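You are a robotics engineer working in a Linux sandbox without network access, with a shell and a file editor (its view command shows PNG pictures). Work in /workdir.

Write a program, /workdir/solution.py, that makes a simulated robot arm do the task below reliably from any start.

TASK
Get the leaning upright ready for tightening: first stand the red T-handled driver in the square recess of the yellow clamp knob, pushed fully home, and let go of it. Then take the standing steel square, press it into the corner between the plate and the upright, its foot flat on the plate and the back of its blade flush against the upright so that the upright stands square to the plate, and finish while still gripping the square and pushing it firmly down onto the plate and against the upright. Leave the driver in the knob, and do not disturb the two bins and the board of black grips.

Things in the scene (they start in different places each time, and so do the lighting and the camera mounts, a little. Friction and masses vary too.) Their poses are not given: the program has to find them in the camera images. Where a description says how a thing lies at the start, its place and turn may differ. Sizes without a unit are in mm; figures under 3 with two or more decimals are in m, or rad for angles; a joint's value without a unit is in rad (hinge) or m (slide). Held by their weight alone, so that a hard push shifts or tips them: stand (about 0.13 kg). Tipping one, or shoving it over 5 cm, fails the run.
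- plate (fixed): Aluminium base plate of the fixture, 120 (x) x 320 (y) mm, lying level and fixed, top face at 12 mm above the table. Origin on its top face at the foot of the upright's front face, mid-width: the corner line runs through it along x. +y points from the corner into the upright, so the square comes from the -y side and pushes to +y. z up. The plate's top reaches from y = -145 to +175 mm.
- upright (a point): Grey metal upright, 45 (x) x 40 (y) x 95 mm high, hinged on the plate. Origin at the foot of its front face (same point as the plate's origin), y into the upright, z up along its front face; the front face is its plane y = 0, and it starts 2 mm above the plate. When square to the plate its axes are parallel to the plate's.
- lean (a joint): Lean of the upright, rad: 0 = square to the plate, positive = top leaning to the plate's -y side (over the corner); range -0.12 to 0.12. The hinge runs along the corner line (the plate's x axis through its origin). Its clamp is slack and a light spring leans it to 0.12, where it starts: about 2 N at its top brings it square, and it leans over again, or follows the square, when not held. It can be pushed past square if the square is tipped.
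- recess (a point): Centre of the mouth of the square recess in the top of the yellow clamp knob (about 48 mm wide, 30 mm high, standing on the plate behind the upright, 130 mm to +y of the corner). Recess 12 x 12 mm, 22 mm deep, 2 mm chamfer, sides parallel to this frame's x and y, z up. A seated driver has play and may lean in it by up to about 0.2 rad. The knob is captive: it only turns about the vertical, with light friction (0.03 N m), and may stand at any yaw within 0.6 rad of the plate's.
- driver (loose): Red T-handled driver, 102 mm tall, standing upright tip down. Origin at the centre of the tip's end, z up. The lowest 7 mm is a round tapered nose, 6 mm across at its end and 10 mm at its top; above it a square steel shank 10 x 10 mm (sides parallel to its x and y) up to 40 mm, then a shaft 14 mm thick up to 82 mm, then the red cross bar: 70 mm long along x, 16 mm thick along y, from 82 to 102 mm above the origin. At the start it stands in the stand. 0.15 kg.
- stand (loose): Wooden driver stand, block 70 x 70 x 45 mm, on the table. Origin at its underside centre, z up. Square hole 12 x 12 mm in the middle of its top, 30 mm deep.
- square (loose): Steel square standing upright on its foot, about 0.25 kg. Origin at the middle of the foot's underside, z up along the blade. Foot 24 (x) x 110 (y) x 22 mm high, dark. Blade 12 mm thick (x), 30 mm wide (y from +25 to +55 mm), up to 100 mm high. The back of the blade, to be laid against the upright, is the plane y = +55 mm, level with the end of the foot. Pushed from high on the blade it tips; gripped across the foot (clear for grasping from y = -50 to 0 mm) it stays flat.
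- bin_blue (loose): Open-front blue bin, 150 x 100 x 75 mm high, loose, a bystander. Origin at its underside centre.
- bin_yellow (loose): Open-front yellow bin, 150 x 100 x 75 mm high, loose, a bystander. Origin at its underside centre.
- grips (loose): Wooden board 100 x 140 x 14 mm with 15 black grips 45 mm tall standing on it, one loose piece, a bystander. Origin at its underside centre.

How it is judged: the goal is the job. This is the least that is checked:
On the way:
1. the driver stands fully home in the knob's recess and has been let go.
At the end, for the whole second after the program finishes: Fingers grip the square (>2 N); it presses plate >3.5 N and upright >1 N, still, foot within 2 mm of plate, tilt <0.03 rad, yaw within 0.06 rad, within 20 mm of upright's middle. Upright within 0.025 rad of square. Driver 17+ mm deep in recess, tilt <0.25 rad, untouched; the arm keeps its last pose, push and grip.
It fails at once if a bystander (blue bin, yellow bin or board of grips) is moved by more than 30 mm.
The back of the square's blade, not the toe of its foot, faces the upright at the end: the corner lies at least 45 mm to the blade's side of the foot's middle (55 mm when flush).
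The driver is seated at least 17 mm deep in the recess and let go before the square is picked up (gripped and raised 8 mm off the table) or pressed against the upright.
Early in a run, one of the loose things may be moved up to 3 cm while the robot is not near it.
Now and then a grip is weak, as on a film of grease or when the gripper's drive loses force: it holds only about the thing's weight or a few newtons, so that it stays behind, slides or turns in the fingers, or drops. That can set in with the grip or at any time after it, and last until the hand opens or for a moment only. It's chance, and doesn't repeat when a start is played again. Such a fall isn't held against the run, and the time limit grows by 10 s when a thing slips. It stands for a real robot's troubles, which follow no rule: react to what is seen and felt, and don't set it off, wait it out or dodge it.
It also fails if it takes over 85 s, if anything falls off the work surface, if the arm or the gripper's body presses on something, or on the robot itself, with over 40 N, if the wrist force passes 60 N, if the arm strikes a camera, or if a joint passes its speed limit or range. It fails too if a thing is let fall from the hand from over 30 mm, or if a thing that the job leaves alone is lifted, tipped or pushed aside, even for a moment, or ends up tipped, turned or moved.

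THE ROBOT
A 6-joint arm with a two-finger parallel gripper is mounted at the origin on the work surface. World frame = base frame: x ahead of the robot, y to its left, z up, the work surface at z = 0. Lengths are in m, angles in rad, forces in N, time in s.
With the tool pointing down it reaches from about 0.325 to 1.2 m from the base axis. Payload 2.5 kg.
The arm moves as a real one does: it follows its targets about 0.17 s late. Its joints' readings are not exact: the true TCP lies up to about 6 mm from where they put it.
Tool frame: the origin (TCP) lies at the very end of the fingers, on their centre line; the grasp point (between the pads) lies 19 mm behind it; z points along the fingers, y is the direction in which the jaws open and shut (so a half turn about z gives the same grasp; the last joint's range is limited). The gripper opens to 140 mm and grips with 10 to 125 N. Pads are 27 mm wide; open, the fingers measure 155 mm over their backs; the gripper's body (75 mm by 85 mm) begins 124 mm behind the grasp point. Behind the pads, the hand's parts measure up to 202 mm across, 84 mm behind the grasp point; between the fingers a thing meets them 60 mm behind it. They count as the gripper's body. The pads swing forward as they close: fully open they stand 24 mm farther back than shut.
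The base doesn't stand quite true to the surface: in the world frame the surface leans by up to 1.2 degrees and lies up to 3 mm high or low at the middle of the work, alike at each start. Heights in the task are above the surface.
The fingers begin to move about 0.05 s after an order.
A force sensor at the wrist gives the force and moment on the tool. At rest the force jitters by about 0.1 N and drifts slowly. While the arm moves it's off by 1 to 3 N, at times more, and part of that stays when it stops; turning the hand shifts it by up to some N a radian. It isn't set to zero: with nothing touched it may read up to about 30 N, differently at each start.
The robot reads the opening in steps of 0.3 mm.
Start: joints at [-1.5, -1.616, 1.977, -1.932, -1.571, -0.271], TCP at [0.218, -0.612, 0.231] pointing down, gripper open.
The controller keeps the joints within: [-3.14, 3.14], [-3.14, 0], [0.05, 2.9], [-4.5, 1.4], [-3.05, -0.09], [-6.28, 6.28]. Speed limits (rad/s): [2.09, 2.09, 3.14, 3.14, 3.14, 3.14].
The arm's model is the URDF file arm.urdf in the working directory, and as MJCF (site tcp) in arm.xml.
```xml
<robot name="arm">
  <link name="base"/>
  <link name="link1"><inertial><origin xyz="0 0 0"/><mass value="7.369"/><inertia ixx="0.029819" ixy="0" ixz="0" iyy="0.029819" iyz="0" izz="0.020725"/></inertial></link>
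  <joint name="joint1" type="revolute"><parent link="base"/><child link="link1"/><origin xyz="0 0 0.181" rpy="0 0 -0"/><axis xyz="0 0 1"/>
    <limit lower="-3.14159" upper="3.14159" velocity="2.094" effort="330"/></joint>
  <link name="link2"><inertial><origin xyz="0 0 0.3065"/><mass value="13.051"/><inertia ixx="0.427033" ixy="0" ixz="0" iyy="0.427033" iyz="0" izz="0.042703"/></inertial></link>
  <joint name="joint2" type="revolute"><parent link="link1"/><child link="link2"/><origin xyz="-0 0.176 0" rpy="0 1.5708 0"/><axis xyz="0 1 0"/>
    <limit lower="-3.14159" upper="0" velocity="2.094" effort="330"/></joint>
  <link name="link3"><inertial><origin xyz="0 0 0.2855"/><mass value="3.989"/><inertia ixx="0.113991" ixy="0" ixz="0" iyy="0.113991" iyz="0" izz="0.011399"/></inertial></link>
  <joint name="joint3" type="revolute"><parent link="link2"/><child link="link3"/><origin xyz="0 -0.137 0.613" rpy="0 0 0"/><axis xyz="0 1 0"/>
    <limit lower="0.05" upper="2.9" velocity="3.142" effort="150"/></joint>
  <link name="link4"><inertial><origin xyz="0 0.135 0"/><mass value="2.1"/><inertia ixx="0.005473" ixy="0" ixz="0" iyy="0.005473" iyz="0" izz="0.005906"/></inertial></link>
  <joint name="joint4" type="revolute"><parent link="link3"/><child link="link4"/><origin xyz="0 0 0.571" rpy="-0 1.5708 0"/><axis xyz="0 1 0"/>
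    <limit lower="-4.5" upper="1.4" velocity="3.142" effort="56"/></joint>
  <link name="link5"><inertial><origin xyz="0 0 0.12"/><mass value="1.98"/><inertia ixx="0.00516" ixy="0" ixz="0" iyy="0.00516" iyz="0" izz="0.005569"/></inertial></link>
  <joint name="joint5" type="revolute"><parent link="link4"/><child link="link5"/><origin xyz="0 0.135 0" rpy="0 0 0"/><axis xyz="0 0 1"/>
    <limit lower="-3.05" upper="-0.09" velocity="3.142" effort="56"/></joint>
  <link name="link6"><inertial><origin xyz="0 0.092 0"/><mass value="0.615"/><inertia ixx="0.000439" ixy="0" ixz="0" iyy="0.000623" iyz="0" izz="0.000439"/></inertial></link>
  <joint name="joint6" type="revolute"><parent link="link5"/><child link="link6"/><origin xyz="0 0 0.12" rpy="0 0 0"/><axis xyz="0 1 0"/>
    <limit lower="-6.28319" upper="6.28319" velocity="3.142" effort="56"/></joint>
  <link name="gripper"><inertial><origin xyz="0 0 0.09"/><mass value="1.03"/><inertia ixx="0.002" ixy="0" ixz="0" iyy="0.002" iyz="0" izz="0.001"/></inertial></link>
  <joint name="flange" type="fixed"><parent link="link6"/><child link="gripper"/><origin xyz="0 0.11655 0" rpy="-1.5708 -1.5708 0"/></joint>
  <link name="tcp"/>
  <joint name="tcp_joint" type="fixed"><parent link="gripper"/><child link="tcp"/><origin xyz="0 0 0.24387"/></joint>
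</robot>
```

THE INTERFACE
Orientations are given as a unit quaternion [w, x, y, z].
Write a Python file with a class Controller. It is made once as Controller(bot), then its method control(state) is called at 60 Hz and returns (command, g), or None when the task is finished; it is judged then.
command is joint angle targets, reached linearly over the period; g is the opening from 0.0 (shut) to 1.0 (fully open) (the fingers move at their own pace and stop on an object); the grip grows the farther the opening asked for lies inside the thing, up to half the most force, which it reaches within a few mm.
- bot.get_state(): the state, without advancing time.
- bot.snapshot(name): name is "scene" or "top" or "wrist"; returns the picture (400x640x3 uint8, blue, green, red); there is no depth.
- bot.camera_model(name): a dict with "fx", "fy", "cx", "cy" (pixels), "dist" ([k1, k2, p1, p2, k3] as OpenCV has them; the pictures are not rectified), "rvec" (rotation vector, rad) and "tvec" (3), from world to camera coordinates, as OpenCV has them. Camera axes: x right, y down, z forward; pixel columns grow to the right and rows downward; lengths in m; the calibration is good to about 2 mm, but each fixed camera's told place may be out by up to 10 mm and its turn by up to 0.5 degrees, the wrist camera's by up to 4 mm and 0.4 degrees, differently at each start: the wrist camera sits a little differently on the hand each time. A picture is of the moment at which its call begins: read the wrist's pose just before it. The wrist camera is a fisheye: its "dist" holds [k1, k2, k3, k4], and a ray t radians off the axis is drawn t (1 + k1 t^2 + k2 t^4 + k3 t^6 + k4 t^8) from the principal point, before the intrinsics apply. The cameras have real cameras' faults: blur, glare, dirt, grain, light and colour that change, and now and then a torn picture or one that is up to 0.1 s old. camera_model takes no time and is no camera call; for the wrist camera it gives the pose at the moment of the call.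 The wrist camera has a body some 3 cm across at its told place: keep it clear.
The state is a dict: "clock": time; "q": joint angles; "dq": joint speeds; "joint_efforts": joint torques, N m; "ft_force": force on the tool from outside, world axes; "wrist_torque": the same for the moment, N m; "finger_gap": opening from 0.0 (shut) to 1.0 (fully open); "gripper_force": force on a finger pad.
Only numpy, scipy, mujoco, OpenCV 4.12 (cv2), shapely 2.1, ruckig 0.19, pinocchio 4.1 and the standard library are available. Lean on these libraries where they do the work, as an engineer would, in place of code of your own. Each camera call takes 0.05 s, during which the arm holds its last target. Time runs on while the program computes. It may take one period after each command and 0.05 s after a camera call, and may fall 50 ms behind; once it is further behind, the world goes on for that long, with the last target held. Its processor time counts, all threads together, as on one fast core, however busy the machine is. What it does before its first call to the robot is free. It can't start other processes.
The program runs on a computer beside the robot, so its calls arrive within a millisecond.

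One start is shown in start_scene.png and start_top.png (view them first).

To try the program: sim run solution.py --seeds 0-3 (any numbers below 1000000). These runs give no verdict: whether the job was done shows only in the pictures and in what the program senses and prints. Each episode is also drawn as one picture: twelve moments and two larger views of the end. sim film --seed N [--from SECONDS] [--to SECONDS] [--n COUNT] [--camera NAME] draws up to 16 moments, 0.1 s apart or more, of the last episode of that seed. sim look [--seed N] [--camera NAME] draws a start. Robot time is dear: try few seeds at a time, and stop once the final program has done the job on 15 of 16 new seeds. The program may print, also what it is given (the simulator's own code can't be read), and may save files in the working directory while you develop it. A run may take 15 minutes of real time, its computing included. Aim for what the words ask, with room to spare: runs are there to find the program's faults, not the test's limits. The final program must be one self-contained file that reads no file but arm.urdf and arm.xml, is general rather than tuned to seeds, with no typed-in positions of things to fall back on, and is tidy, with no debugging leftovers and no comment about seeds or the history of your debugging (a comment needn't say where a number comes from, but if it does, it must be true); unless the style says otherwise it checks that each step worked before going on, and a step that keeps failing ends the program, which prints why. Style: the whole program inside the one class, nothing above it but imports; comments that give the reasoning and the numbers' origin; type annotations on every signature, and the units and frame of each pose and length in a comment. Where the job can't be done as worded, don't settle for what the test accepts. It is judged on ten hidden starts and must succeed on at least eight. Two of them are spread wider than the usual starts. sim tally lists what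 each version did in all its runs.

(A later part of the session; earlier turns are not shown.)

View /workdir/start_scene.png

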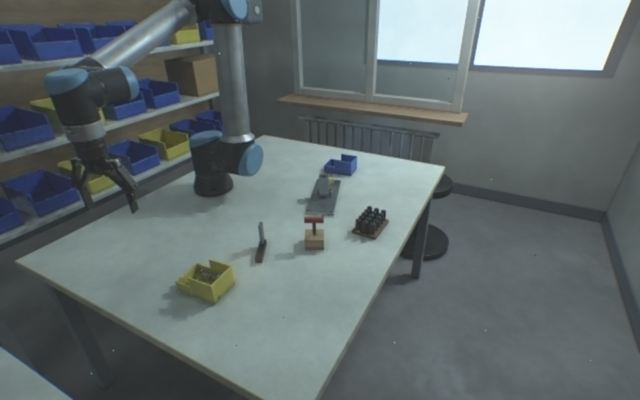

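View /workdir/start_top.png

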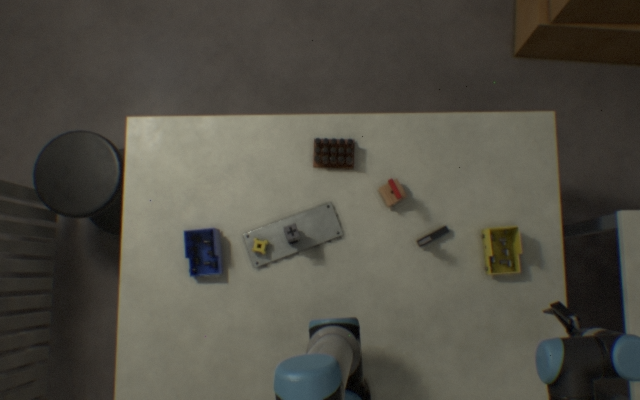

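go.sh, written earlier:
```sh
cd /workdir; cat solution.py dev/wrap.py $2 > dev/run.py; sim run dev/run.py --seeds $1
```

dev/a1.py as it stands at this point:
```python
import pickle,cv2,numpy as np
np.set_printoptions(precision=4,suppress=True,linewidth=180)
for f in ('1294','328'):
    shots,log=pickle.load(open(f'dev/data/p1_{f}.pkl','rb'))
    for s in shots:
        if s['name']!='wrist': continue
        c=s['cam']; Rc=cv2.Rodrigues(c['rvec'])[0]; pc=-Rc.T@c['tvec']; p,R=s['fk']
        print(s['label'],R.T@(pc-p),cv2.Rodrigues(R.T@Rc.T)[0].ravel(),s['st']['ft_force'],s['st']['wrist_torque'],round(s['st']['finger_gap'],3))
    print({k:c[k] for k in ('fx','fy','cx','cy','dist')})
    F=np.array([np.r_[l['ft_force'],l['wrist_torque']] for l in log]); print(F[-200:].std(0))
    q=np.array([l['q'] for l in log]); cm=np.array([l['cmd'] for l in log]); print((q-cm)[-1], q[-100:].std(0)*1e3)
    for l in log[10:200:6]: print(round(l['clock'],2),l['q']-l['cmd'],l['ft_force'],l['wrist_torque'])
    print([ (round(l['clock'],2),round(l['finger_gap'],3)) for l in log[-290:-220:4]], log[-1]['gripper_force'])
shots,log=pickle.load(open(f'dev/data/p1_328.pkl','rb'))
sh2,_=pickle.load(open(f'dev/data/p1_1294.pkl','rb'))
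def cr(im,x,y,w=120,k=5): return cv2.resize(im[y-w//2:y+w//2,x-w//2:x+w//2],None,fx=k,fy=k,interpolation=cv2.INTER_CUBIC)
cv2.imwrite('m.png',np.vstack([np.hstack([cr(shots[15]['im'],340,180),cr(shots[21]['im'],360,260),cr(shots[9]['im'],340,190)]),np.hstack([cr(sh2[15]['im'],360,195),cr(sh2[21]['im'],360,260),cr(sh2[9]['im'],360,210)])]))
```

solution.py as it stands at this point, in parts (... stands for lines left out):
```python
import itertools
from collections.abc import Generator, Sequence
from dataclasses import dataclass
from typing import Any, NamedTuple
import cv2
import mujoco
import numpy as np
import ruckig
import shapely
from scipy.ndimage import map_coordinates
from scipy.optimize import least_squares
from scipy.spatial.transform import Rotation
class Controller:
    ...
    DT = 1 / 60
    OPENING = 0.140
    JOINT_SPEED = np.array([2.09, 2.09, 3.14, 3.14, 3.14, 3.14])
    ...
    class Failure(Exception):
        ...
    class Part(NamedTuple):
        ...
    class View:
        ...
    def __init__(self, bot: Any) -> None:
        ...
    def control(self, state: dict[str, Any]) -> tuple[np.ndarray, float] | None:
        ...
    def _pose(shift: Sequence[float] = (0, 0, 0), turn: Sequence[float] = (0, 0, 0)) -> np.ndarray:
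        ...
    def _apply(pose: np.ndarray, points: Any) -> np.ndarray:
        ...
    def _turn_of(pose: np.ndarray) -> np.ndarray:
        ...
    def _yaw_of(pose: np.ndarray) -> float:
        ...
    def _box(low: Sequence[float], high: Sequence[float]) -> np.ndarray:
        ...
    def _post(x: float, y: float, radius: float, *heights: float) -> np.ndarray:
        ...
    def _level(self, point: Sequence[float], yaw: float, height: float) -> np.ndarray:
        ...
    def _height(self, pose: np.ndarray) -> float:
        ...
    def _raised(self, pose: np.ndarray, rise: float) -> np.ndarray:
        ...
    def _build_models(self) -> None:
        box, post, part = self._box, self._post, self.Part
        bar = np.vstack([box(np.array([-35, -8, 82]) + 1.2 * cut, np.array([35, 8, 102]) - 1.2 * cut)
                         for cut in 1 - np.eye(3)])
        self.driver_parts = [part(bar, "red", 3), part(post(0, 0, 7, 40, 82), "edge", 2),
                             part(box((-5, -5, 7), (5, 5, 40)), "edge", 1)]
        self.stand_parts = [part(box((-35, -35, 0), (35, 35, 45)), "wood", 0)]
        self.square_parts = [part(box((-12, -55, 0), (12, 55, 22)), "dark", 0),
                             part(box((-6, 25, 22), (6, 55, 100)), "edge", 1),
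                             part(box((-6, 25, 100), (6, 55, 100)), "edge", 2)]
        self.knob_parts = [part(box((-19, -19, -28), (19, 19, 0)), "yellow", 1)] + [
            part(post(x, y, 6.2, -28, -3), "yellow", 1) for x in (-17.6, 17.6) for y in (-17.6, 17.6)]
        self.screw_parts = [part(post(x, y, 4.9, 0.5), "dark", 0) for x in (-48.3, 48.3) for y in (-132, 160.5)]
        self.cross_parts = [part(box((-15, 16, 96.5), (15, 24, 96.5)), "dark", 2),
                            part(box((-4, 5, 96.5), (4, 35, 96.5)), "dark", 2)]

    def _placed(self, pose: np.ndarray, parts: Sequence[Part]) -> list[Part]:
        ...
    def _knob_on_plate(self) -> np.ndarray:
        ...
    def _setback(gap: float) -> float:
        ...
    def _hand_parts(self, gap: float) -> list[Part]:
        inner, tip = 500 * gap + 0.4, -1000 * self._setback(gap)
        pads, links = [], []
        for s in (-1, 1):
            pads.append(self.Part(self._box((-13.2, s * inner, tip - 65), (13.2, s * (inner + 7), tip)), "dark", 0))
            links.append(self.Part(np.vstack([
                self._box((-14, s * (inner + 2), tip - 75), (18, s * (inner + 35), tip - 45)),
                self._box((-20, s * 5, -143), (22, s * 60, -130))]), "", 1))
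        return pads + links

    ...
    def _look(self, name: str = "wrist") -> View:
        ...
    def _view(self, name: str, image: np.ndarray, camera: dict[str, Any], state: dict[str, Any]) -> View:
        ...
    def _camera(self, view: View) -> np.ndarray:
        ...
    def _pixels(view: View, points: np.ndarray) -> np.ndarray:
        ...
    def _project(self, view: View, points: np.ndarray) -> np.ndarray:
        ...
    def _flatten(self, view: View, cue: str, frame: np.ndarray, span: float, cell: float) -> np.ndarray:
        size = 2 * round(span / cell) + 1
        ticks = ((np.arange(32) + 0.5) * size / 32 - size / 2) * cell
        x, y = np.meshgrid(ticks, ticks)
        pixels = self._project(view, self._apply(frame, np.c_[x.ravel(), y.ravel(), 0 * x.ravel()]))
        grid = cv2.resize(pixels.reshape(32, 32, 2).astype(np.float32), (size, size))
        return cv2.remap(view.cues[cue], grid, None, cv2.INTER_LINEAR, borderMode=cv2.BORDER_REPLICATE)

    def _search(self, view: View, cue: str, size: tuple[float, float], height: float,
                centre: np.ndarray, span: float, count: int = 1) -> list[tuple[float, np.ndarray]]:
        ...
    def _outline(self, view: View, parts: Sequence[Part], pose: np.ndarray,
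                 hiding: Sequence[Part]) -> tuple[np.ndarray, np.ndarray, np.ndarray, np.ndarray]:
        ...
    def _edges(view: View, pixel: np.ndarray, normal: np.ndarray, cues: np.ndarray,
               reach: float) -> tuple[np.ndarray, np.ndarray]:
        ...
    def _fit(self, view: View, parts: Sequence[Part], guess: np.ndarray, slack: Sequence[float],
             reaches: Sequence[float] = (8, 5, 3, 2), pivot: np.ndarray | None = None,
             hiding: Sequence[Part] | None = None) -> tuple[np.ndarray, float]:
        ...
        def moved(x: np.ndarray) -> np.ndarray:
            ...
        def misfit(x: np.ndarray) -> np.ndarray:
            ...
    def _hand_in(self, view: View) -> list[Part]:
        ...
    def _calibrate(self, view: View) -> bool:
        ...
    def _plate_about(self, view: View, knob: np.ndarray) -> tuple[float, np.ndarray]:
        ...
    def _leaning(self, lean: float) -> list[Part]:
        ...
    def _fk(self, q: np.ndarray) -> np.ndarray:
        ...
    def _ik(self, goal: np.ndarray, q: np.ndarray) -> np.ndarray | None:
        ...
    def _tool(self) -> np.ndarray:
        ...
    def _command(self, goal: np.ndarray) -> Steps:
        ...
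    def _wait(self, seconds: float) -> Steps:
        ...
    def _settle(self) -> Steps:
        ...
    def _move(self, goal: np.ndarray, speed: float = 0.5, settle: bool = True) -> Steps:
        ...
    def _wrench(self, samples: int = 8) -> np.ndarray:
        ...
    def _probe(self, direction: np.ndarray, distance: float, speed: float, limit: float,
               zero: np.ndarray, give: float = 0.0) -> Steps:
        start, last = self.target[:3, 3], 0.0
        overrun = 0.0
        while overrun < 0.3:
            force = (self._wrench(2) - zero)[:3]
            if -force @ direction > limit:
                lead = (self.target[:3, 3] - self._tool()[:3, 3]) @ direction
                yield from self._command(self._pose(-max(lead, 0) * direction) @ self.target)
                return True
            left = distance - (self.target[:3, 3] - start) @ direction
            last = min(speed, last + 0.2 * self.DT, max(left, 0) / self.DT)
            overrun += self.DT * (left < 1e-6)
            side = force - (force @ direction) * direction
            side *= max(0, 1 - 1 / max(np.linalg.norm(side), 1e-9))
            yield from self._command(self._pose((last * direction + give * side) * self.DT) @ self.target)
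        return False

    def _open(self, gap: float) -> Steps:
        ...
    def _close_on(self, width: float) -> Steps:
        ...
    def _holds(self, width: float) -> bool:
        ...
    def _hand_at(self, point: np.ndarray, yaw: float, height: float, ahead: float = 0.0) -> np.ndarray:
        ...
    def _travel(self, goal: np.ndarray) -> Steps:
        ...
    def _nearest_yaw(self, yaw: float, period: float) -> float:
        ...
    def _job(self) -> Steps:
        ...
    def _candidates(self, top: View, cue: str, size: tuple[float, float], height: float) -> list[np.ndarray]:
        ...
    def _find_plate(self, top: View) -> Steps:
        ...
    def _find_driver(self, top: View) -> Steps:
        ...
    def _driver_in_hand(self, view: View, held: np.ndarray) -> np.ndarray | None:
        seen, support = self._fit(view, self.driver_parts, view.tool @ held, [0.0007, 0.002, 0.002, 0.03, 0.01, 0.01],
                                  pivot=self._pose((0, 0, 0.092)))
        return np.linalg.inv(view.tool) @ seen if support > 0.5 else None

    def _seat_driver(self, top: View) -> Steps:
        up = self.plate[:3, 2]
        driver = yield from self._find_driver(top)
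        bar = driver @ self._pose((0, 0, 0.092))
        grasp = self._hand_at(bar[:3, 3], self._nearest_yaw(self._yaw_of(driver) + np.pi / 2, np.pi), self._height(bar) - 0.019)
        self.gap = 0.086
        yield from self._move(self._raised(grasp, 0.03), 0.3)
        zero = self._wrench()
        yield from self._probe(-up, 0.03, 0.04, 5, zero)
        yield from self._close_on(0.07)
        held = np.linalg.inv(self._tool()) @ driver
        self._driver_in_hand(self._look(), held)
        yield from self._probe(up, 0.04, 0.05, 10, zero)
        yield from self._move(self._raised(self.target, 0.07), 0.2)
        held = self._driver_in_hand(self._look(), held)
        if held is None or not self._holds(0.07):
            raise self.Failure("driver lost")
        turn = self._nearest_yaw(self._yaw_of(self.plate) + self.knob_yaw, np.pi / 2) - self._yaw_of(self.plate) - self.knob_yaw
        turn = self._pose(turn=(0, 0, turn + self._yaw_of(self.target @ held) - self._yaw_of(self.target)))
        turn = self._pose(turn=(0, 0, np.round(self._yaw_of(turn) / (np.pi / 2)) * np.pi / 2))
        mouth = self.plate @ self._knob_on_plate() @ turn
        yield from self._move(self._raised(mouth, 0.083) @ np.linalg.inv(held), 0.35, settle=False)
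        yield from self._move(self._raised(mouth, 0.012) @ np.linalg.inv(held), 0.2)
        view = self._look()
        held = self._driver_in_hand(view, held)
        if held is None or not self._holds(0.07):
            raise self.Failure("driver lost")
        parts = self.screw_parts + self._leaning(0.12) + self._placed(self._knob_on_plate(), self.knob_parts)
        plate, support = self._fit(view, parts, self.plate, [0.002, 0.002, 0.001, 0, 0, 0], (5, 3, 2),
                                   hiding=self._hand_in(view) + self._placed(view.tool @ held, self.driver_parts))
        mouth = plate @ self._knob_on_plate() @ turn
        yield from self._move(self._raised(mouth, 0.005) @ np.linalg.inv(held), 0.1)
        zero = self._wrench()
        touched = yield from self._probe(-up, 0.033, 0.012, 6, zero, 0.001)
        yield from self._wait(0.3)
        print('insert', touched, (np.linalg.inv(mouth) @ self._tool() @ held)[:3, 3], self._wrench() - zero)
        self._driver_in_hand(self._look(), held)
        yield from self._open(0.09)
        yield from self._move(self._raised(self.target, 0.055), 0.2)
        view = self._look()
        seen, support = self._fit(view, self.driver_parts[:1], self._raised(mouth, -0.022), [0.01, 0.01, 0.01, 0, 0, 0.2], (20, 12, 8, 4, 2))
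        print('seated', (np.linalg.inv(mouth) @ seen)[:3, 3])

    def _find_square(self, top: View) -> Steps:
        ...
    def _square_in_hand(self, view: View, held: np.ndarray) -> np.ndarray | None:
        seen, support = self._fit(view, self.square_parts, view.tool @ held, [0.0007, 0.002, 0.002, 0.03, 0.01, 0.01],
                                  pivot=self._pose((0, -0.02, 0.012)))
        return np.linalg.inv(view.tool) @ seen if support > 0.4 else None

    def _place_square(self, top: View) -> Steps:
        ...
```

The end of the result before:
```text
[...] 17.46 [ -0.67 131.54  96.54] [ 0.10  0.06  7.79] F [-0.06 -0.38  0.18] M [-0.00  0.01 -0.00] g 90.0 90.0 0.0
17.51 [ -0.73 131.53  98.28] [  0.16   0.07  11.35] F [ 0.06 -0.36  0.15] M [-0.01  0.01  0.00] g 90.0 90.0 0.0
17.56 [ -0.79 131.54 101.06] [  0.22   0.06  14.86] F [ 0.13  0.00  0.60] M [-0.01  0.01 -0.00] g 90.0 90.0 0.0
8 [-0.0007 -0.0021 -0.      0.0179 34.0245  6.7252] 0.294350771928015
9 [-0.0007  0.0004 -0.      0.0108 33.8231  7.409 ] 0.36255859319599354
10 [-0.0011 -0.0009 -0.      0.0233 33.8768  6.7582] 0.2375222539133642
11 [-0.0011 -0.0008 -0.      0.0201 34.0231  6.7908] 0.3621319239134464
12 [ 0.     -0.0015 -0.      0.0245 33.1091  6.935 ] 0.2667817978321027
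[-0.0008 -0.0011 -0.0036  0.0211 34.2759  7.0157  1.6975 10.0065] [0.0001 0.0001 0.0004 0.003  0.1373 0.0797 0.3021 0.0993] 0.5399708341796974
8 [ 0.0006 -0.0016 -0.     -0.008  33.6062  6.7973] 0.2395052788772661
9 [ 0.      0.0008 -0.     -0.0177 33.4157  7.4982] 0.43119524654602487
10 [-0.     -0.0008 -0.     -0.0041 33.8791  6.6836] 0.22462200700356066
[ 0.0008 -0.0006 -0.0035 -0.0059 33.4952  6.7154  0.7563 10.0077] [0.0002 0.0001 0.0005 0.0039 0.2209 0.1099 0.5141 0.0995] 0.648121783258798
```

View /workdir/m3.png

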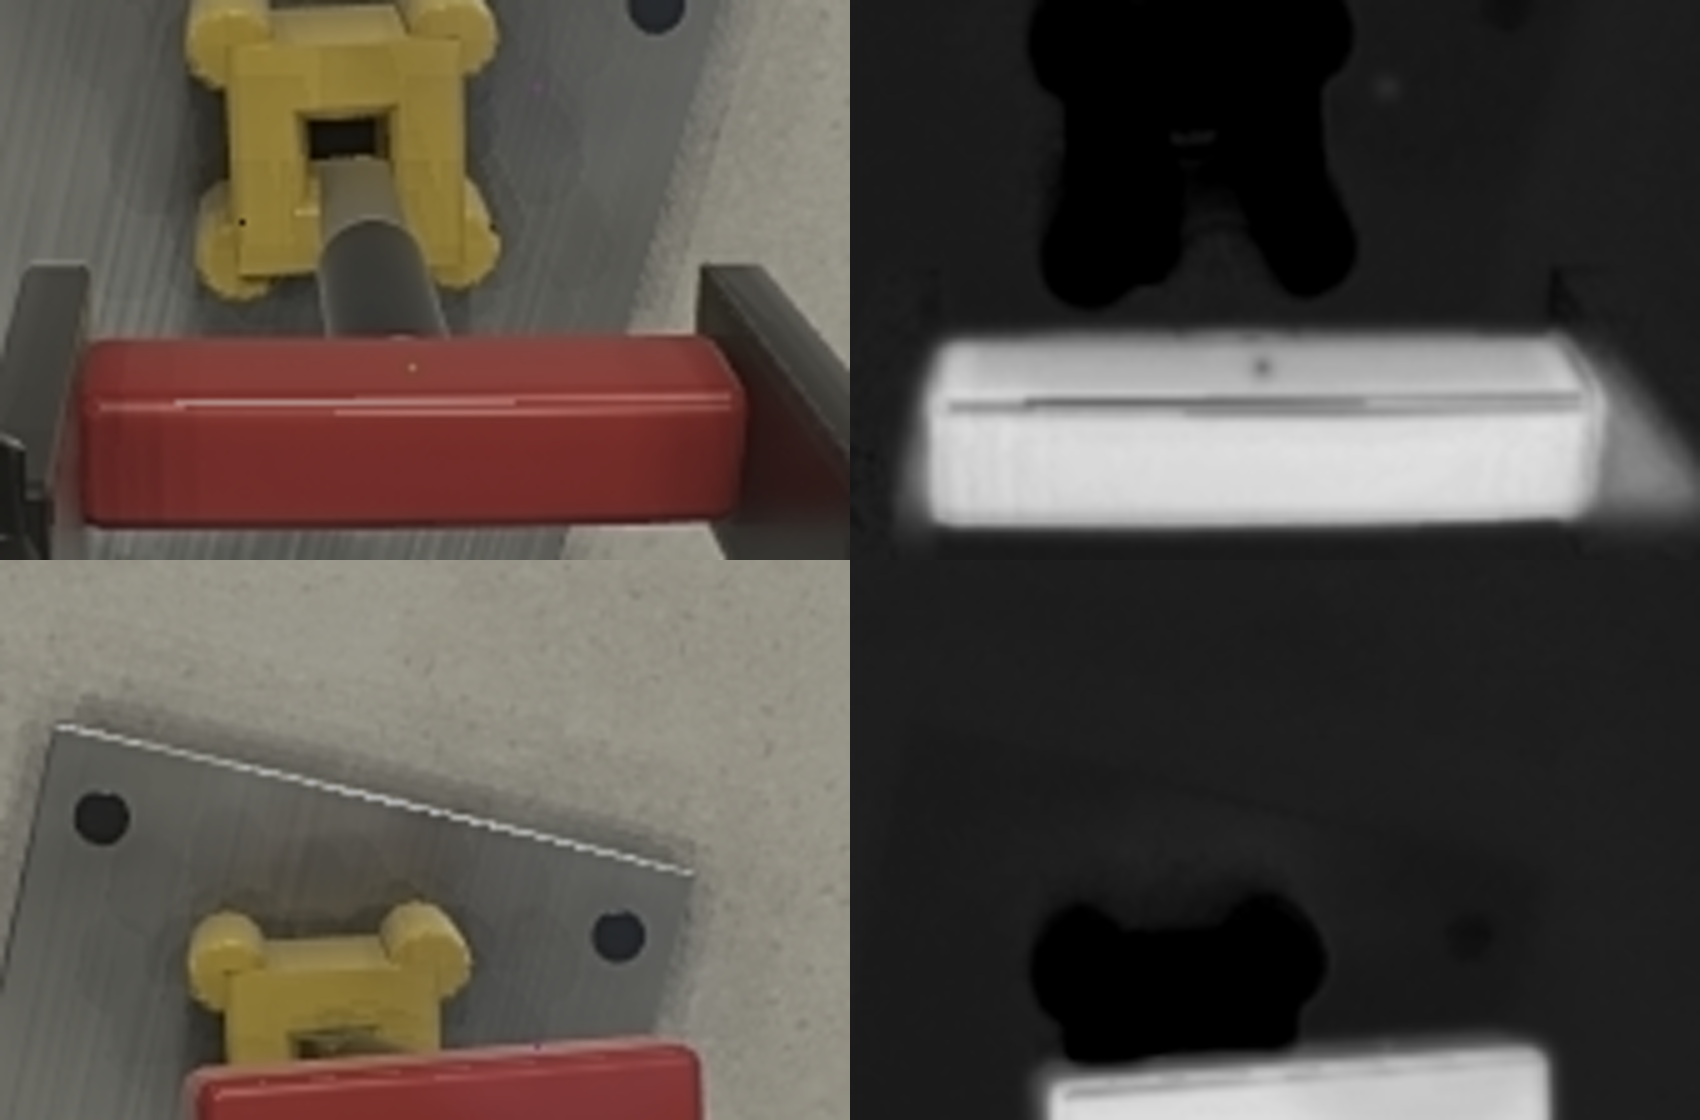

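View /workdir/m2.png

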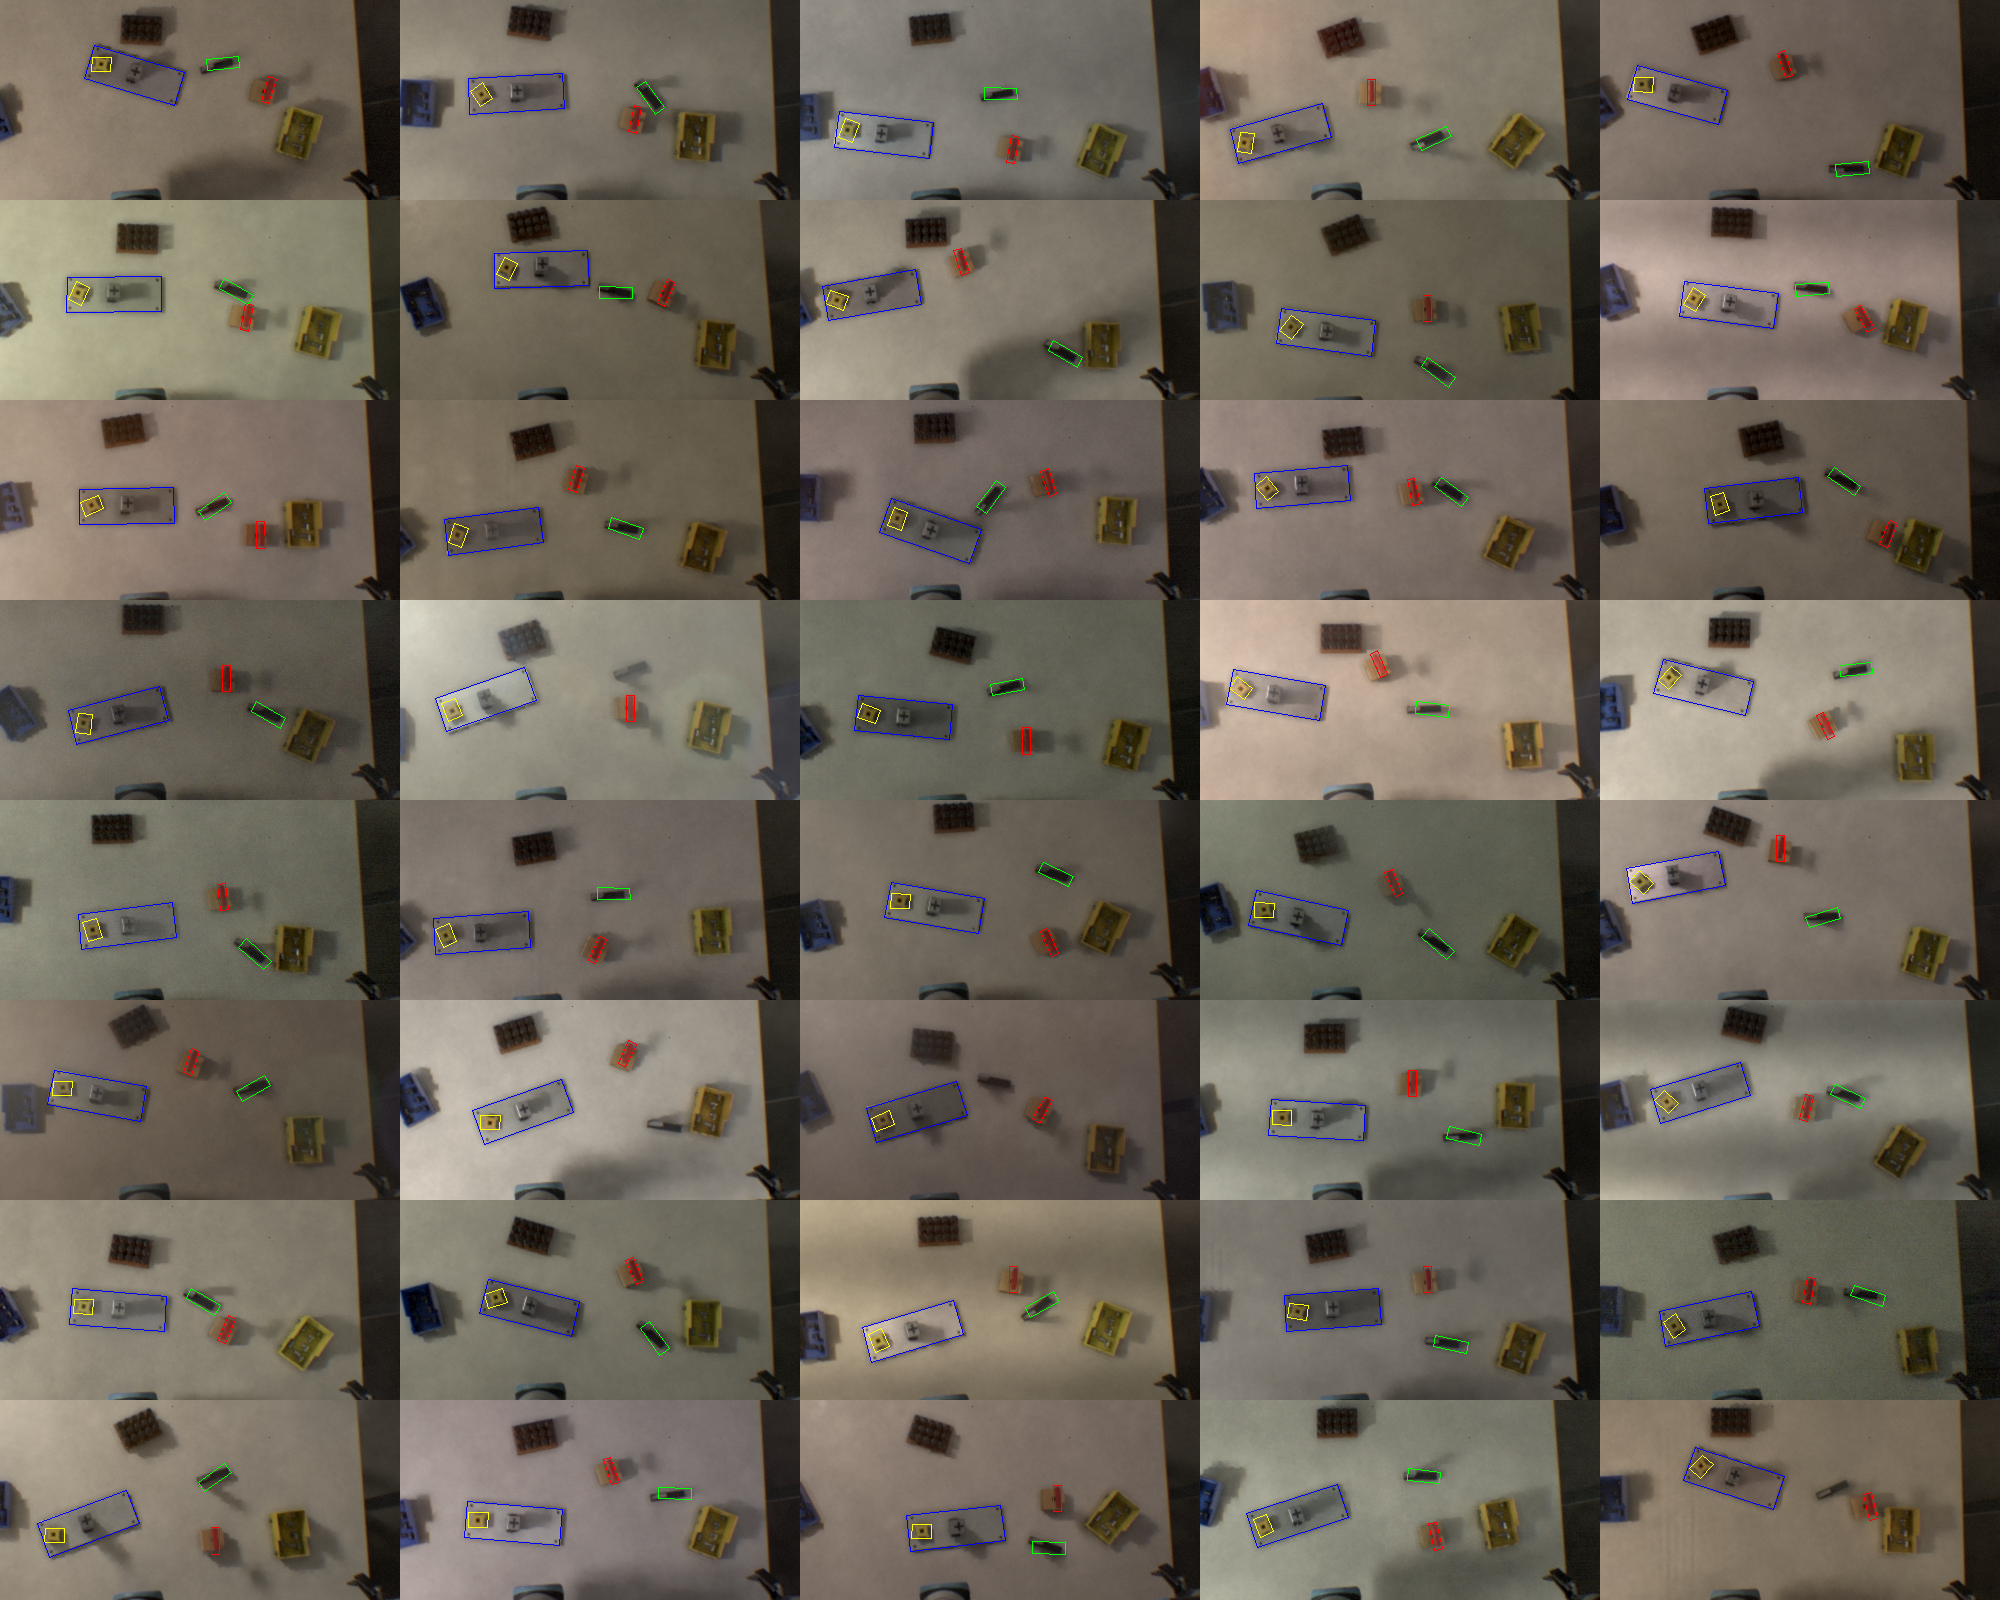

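```bash
cd /workdir; python3 - <<'E'
s=open('solution.py').read()
s=s.replace("np.array([-35, -8, 82]) + 1.2 * cut, np.array([35, 8, 102]) - 1.2 * cut","np.array([-34, -7, 82.5]) + 1.2 * cut, np.array([34, 7, 101.5]) - 1.2 * cut")
s=s.replace('''                self._box((-14, s * (inner + 2), tip - 75), (18, s * (inner + 35), tip - 45)),
                self._box((-20, s * 5, -143), (22, s * 60, -130))]), "", 1))''','''                self._box((-14, s * (inner + 10), tip - 68), (17, s * (inner + 40), tip - 48)),
                self._box((-18, s * 8, -160), (20, s * 65, -159))]), "", 1))''')
s=s.replace('''        return cv2.remap(view.cues[cue], grid, None, cv2.INTER_LINEAR, borderMode=cv2.BORDER_REPLICATE)''','''        image = view.cues[cue]
        if view.on_wrist:
            hand = np.zeros(image.shape, np.uint8)
            for part in self._hand_in(view):
                cv2.fillConvexPoly(hand, cv2.convexHull(self._project(view, part.corners).astype(np.int32)), 1)
            image = np.where(cv2.dilate(hand, np.ones((13, 13))), np.median(image[::4, ::4]), image)
        return cv2.remap(image, grid, None, cv2.INTER_LINEAR, borderMode=cv2.BORDER_REPLICATE)''')
s=s.replace("side *= max(0, 1 - 1 / max(np.linalg.norm(side), 1e-9))","side *= max(0, 1 - 0.5 / max(np.linalg.norm(side), 1e-9))")
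s=s.replace("[0.0007, 0.002, 0.002, 0.03, 0.01, 0.01],\n                                  pivot=self._pose((0, 0, 0.092)))","[0.0007, 0.002, 0.0005, 0.03, 0.01, 0.01],\n                                  pivot=self._pose((0, 0, 0.092)))")
s=s.replace("self._probe(-up, 0.033, 0.012, 6, zero, 0.001)","self._probe(-up, 0.033, 0.008, 8, zero, 0.0015)")
open('solution.py','w').write(s)
E
python3 - <<'E'
import sys,pickle; sys.path.insert(0,'/workdir'); import os; os.chdir('/workdir')
import numpy as np,cv2
from solution import Controller
shots,log,fits,plate=pickle.load(open('dev/data/r_328.pkl','rb'))
class B:
    def get_state(s): return shots[0]['st']
c=Controller(B()); c.mount_fix=fits[-1]['mount']; o=[]
p1=pickle.load(open('dev/data/p1_328.pkl','rb'))[0]
for s in (shots[2],shots[6],shots[11],p1[19]):
    v=c._view('wrist',s['im'],s['cam'],s['st']); im=s['im'].copy()
    for p in c._hand_in(v): cv2.polylines(im,[cv2.convexHull(c._project(v,p.corners).astype(np.int32))],True,(0,255,0))
    o.append(im)
cv2.imwrite('m2.png',np.vstack([np.hstack(o[:2]),np.hstack(o[2:])]))
E
bash dev/go.sh 2-3
```

View /workdir/m2.png

```text
seed 2: ran (46.71 s, 0.38 s of it while the program computed)
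  peaks (forces smoothed over 0.04 s; joint_speed as a share of its limit): {'wrist_N': 15.07, 'joint_speed': 0.59}
  printed:
    insert True [-0.0002 -0.0004 -0.0194] [-0.6911  0.2869  4.4698  0.0477  0.3249 -0.0066]
    seated [ 0.0001 -0.0005 -0.0187]
    weight [ 0.0523  0.1084 -2.8754 -0.0863 -0.0334  0.0032]
    down True 36.1417 [ 0.0008 -0.0725  0.0005] [ 0.3701 -0.0805  2.3228 -0.1155 -0.1388  0.0041]
    fwd True 39.7583 [ 0.0006 -0.0553  0.0013] [-0.7409 -3.1933 -0.2878 -1.0057  0.1892 -0.0514]
    press 43.7583 [ 0.0014 -0.0551  0.0003] [-5.9165 -6.8175 14.8192 -2.224   1.9935  0.083 ]
    hold [-5.9339 -6.8364 14.8226 -2.2253  2.0025  0.0811]
    lean [-0.0018 -0.      0.    ]
    Done: the driver is seated and the square is pressed into the corner.
    tag 328 t 45.3
seed 3: ran (26.87 s, 0.48 s of it while the program computed)
  peaks (forces smoothed over 0.04 s; joint_speed as a share of its limit): {'wrist_N': 7.25, 'joint_speed': 0.55}
  printed:
    insert False [-0.0003 -0.     -0.0277] [-0.5145 -0.0983  5.9684  0.0981  0.2841  0.019 ]
    seated [ 0.0008 -0.0017 -0.0167]
    Stopped: the square was not found
    tag 4012 t 25.4
seed 2 drawn, picture: /workdir/pics/film_6_2.png
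seed 3 drawn, picture: /workdir/pics/film_6_3.png
2 run
```

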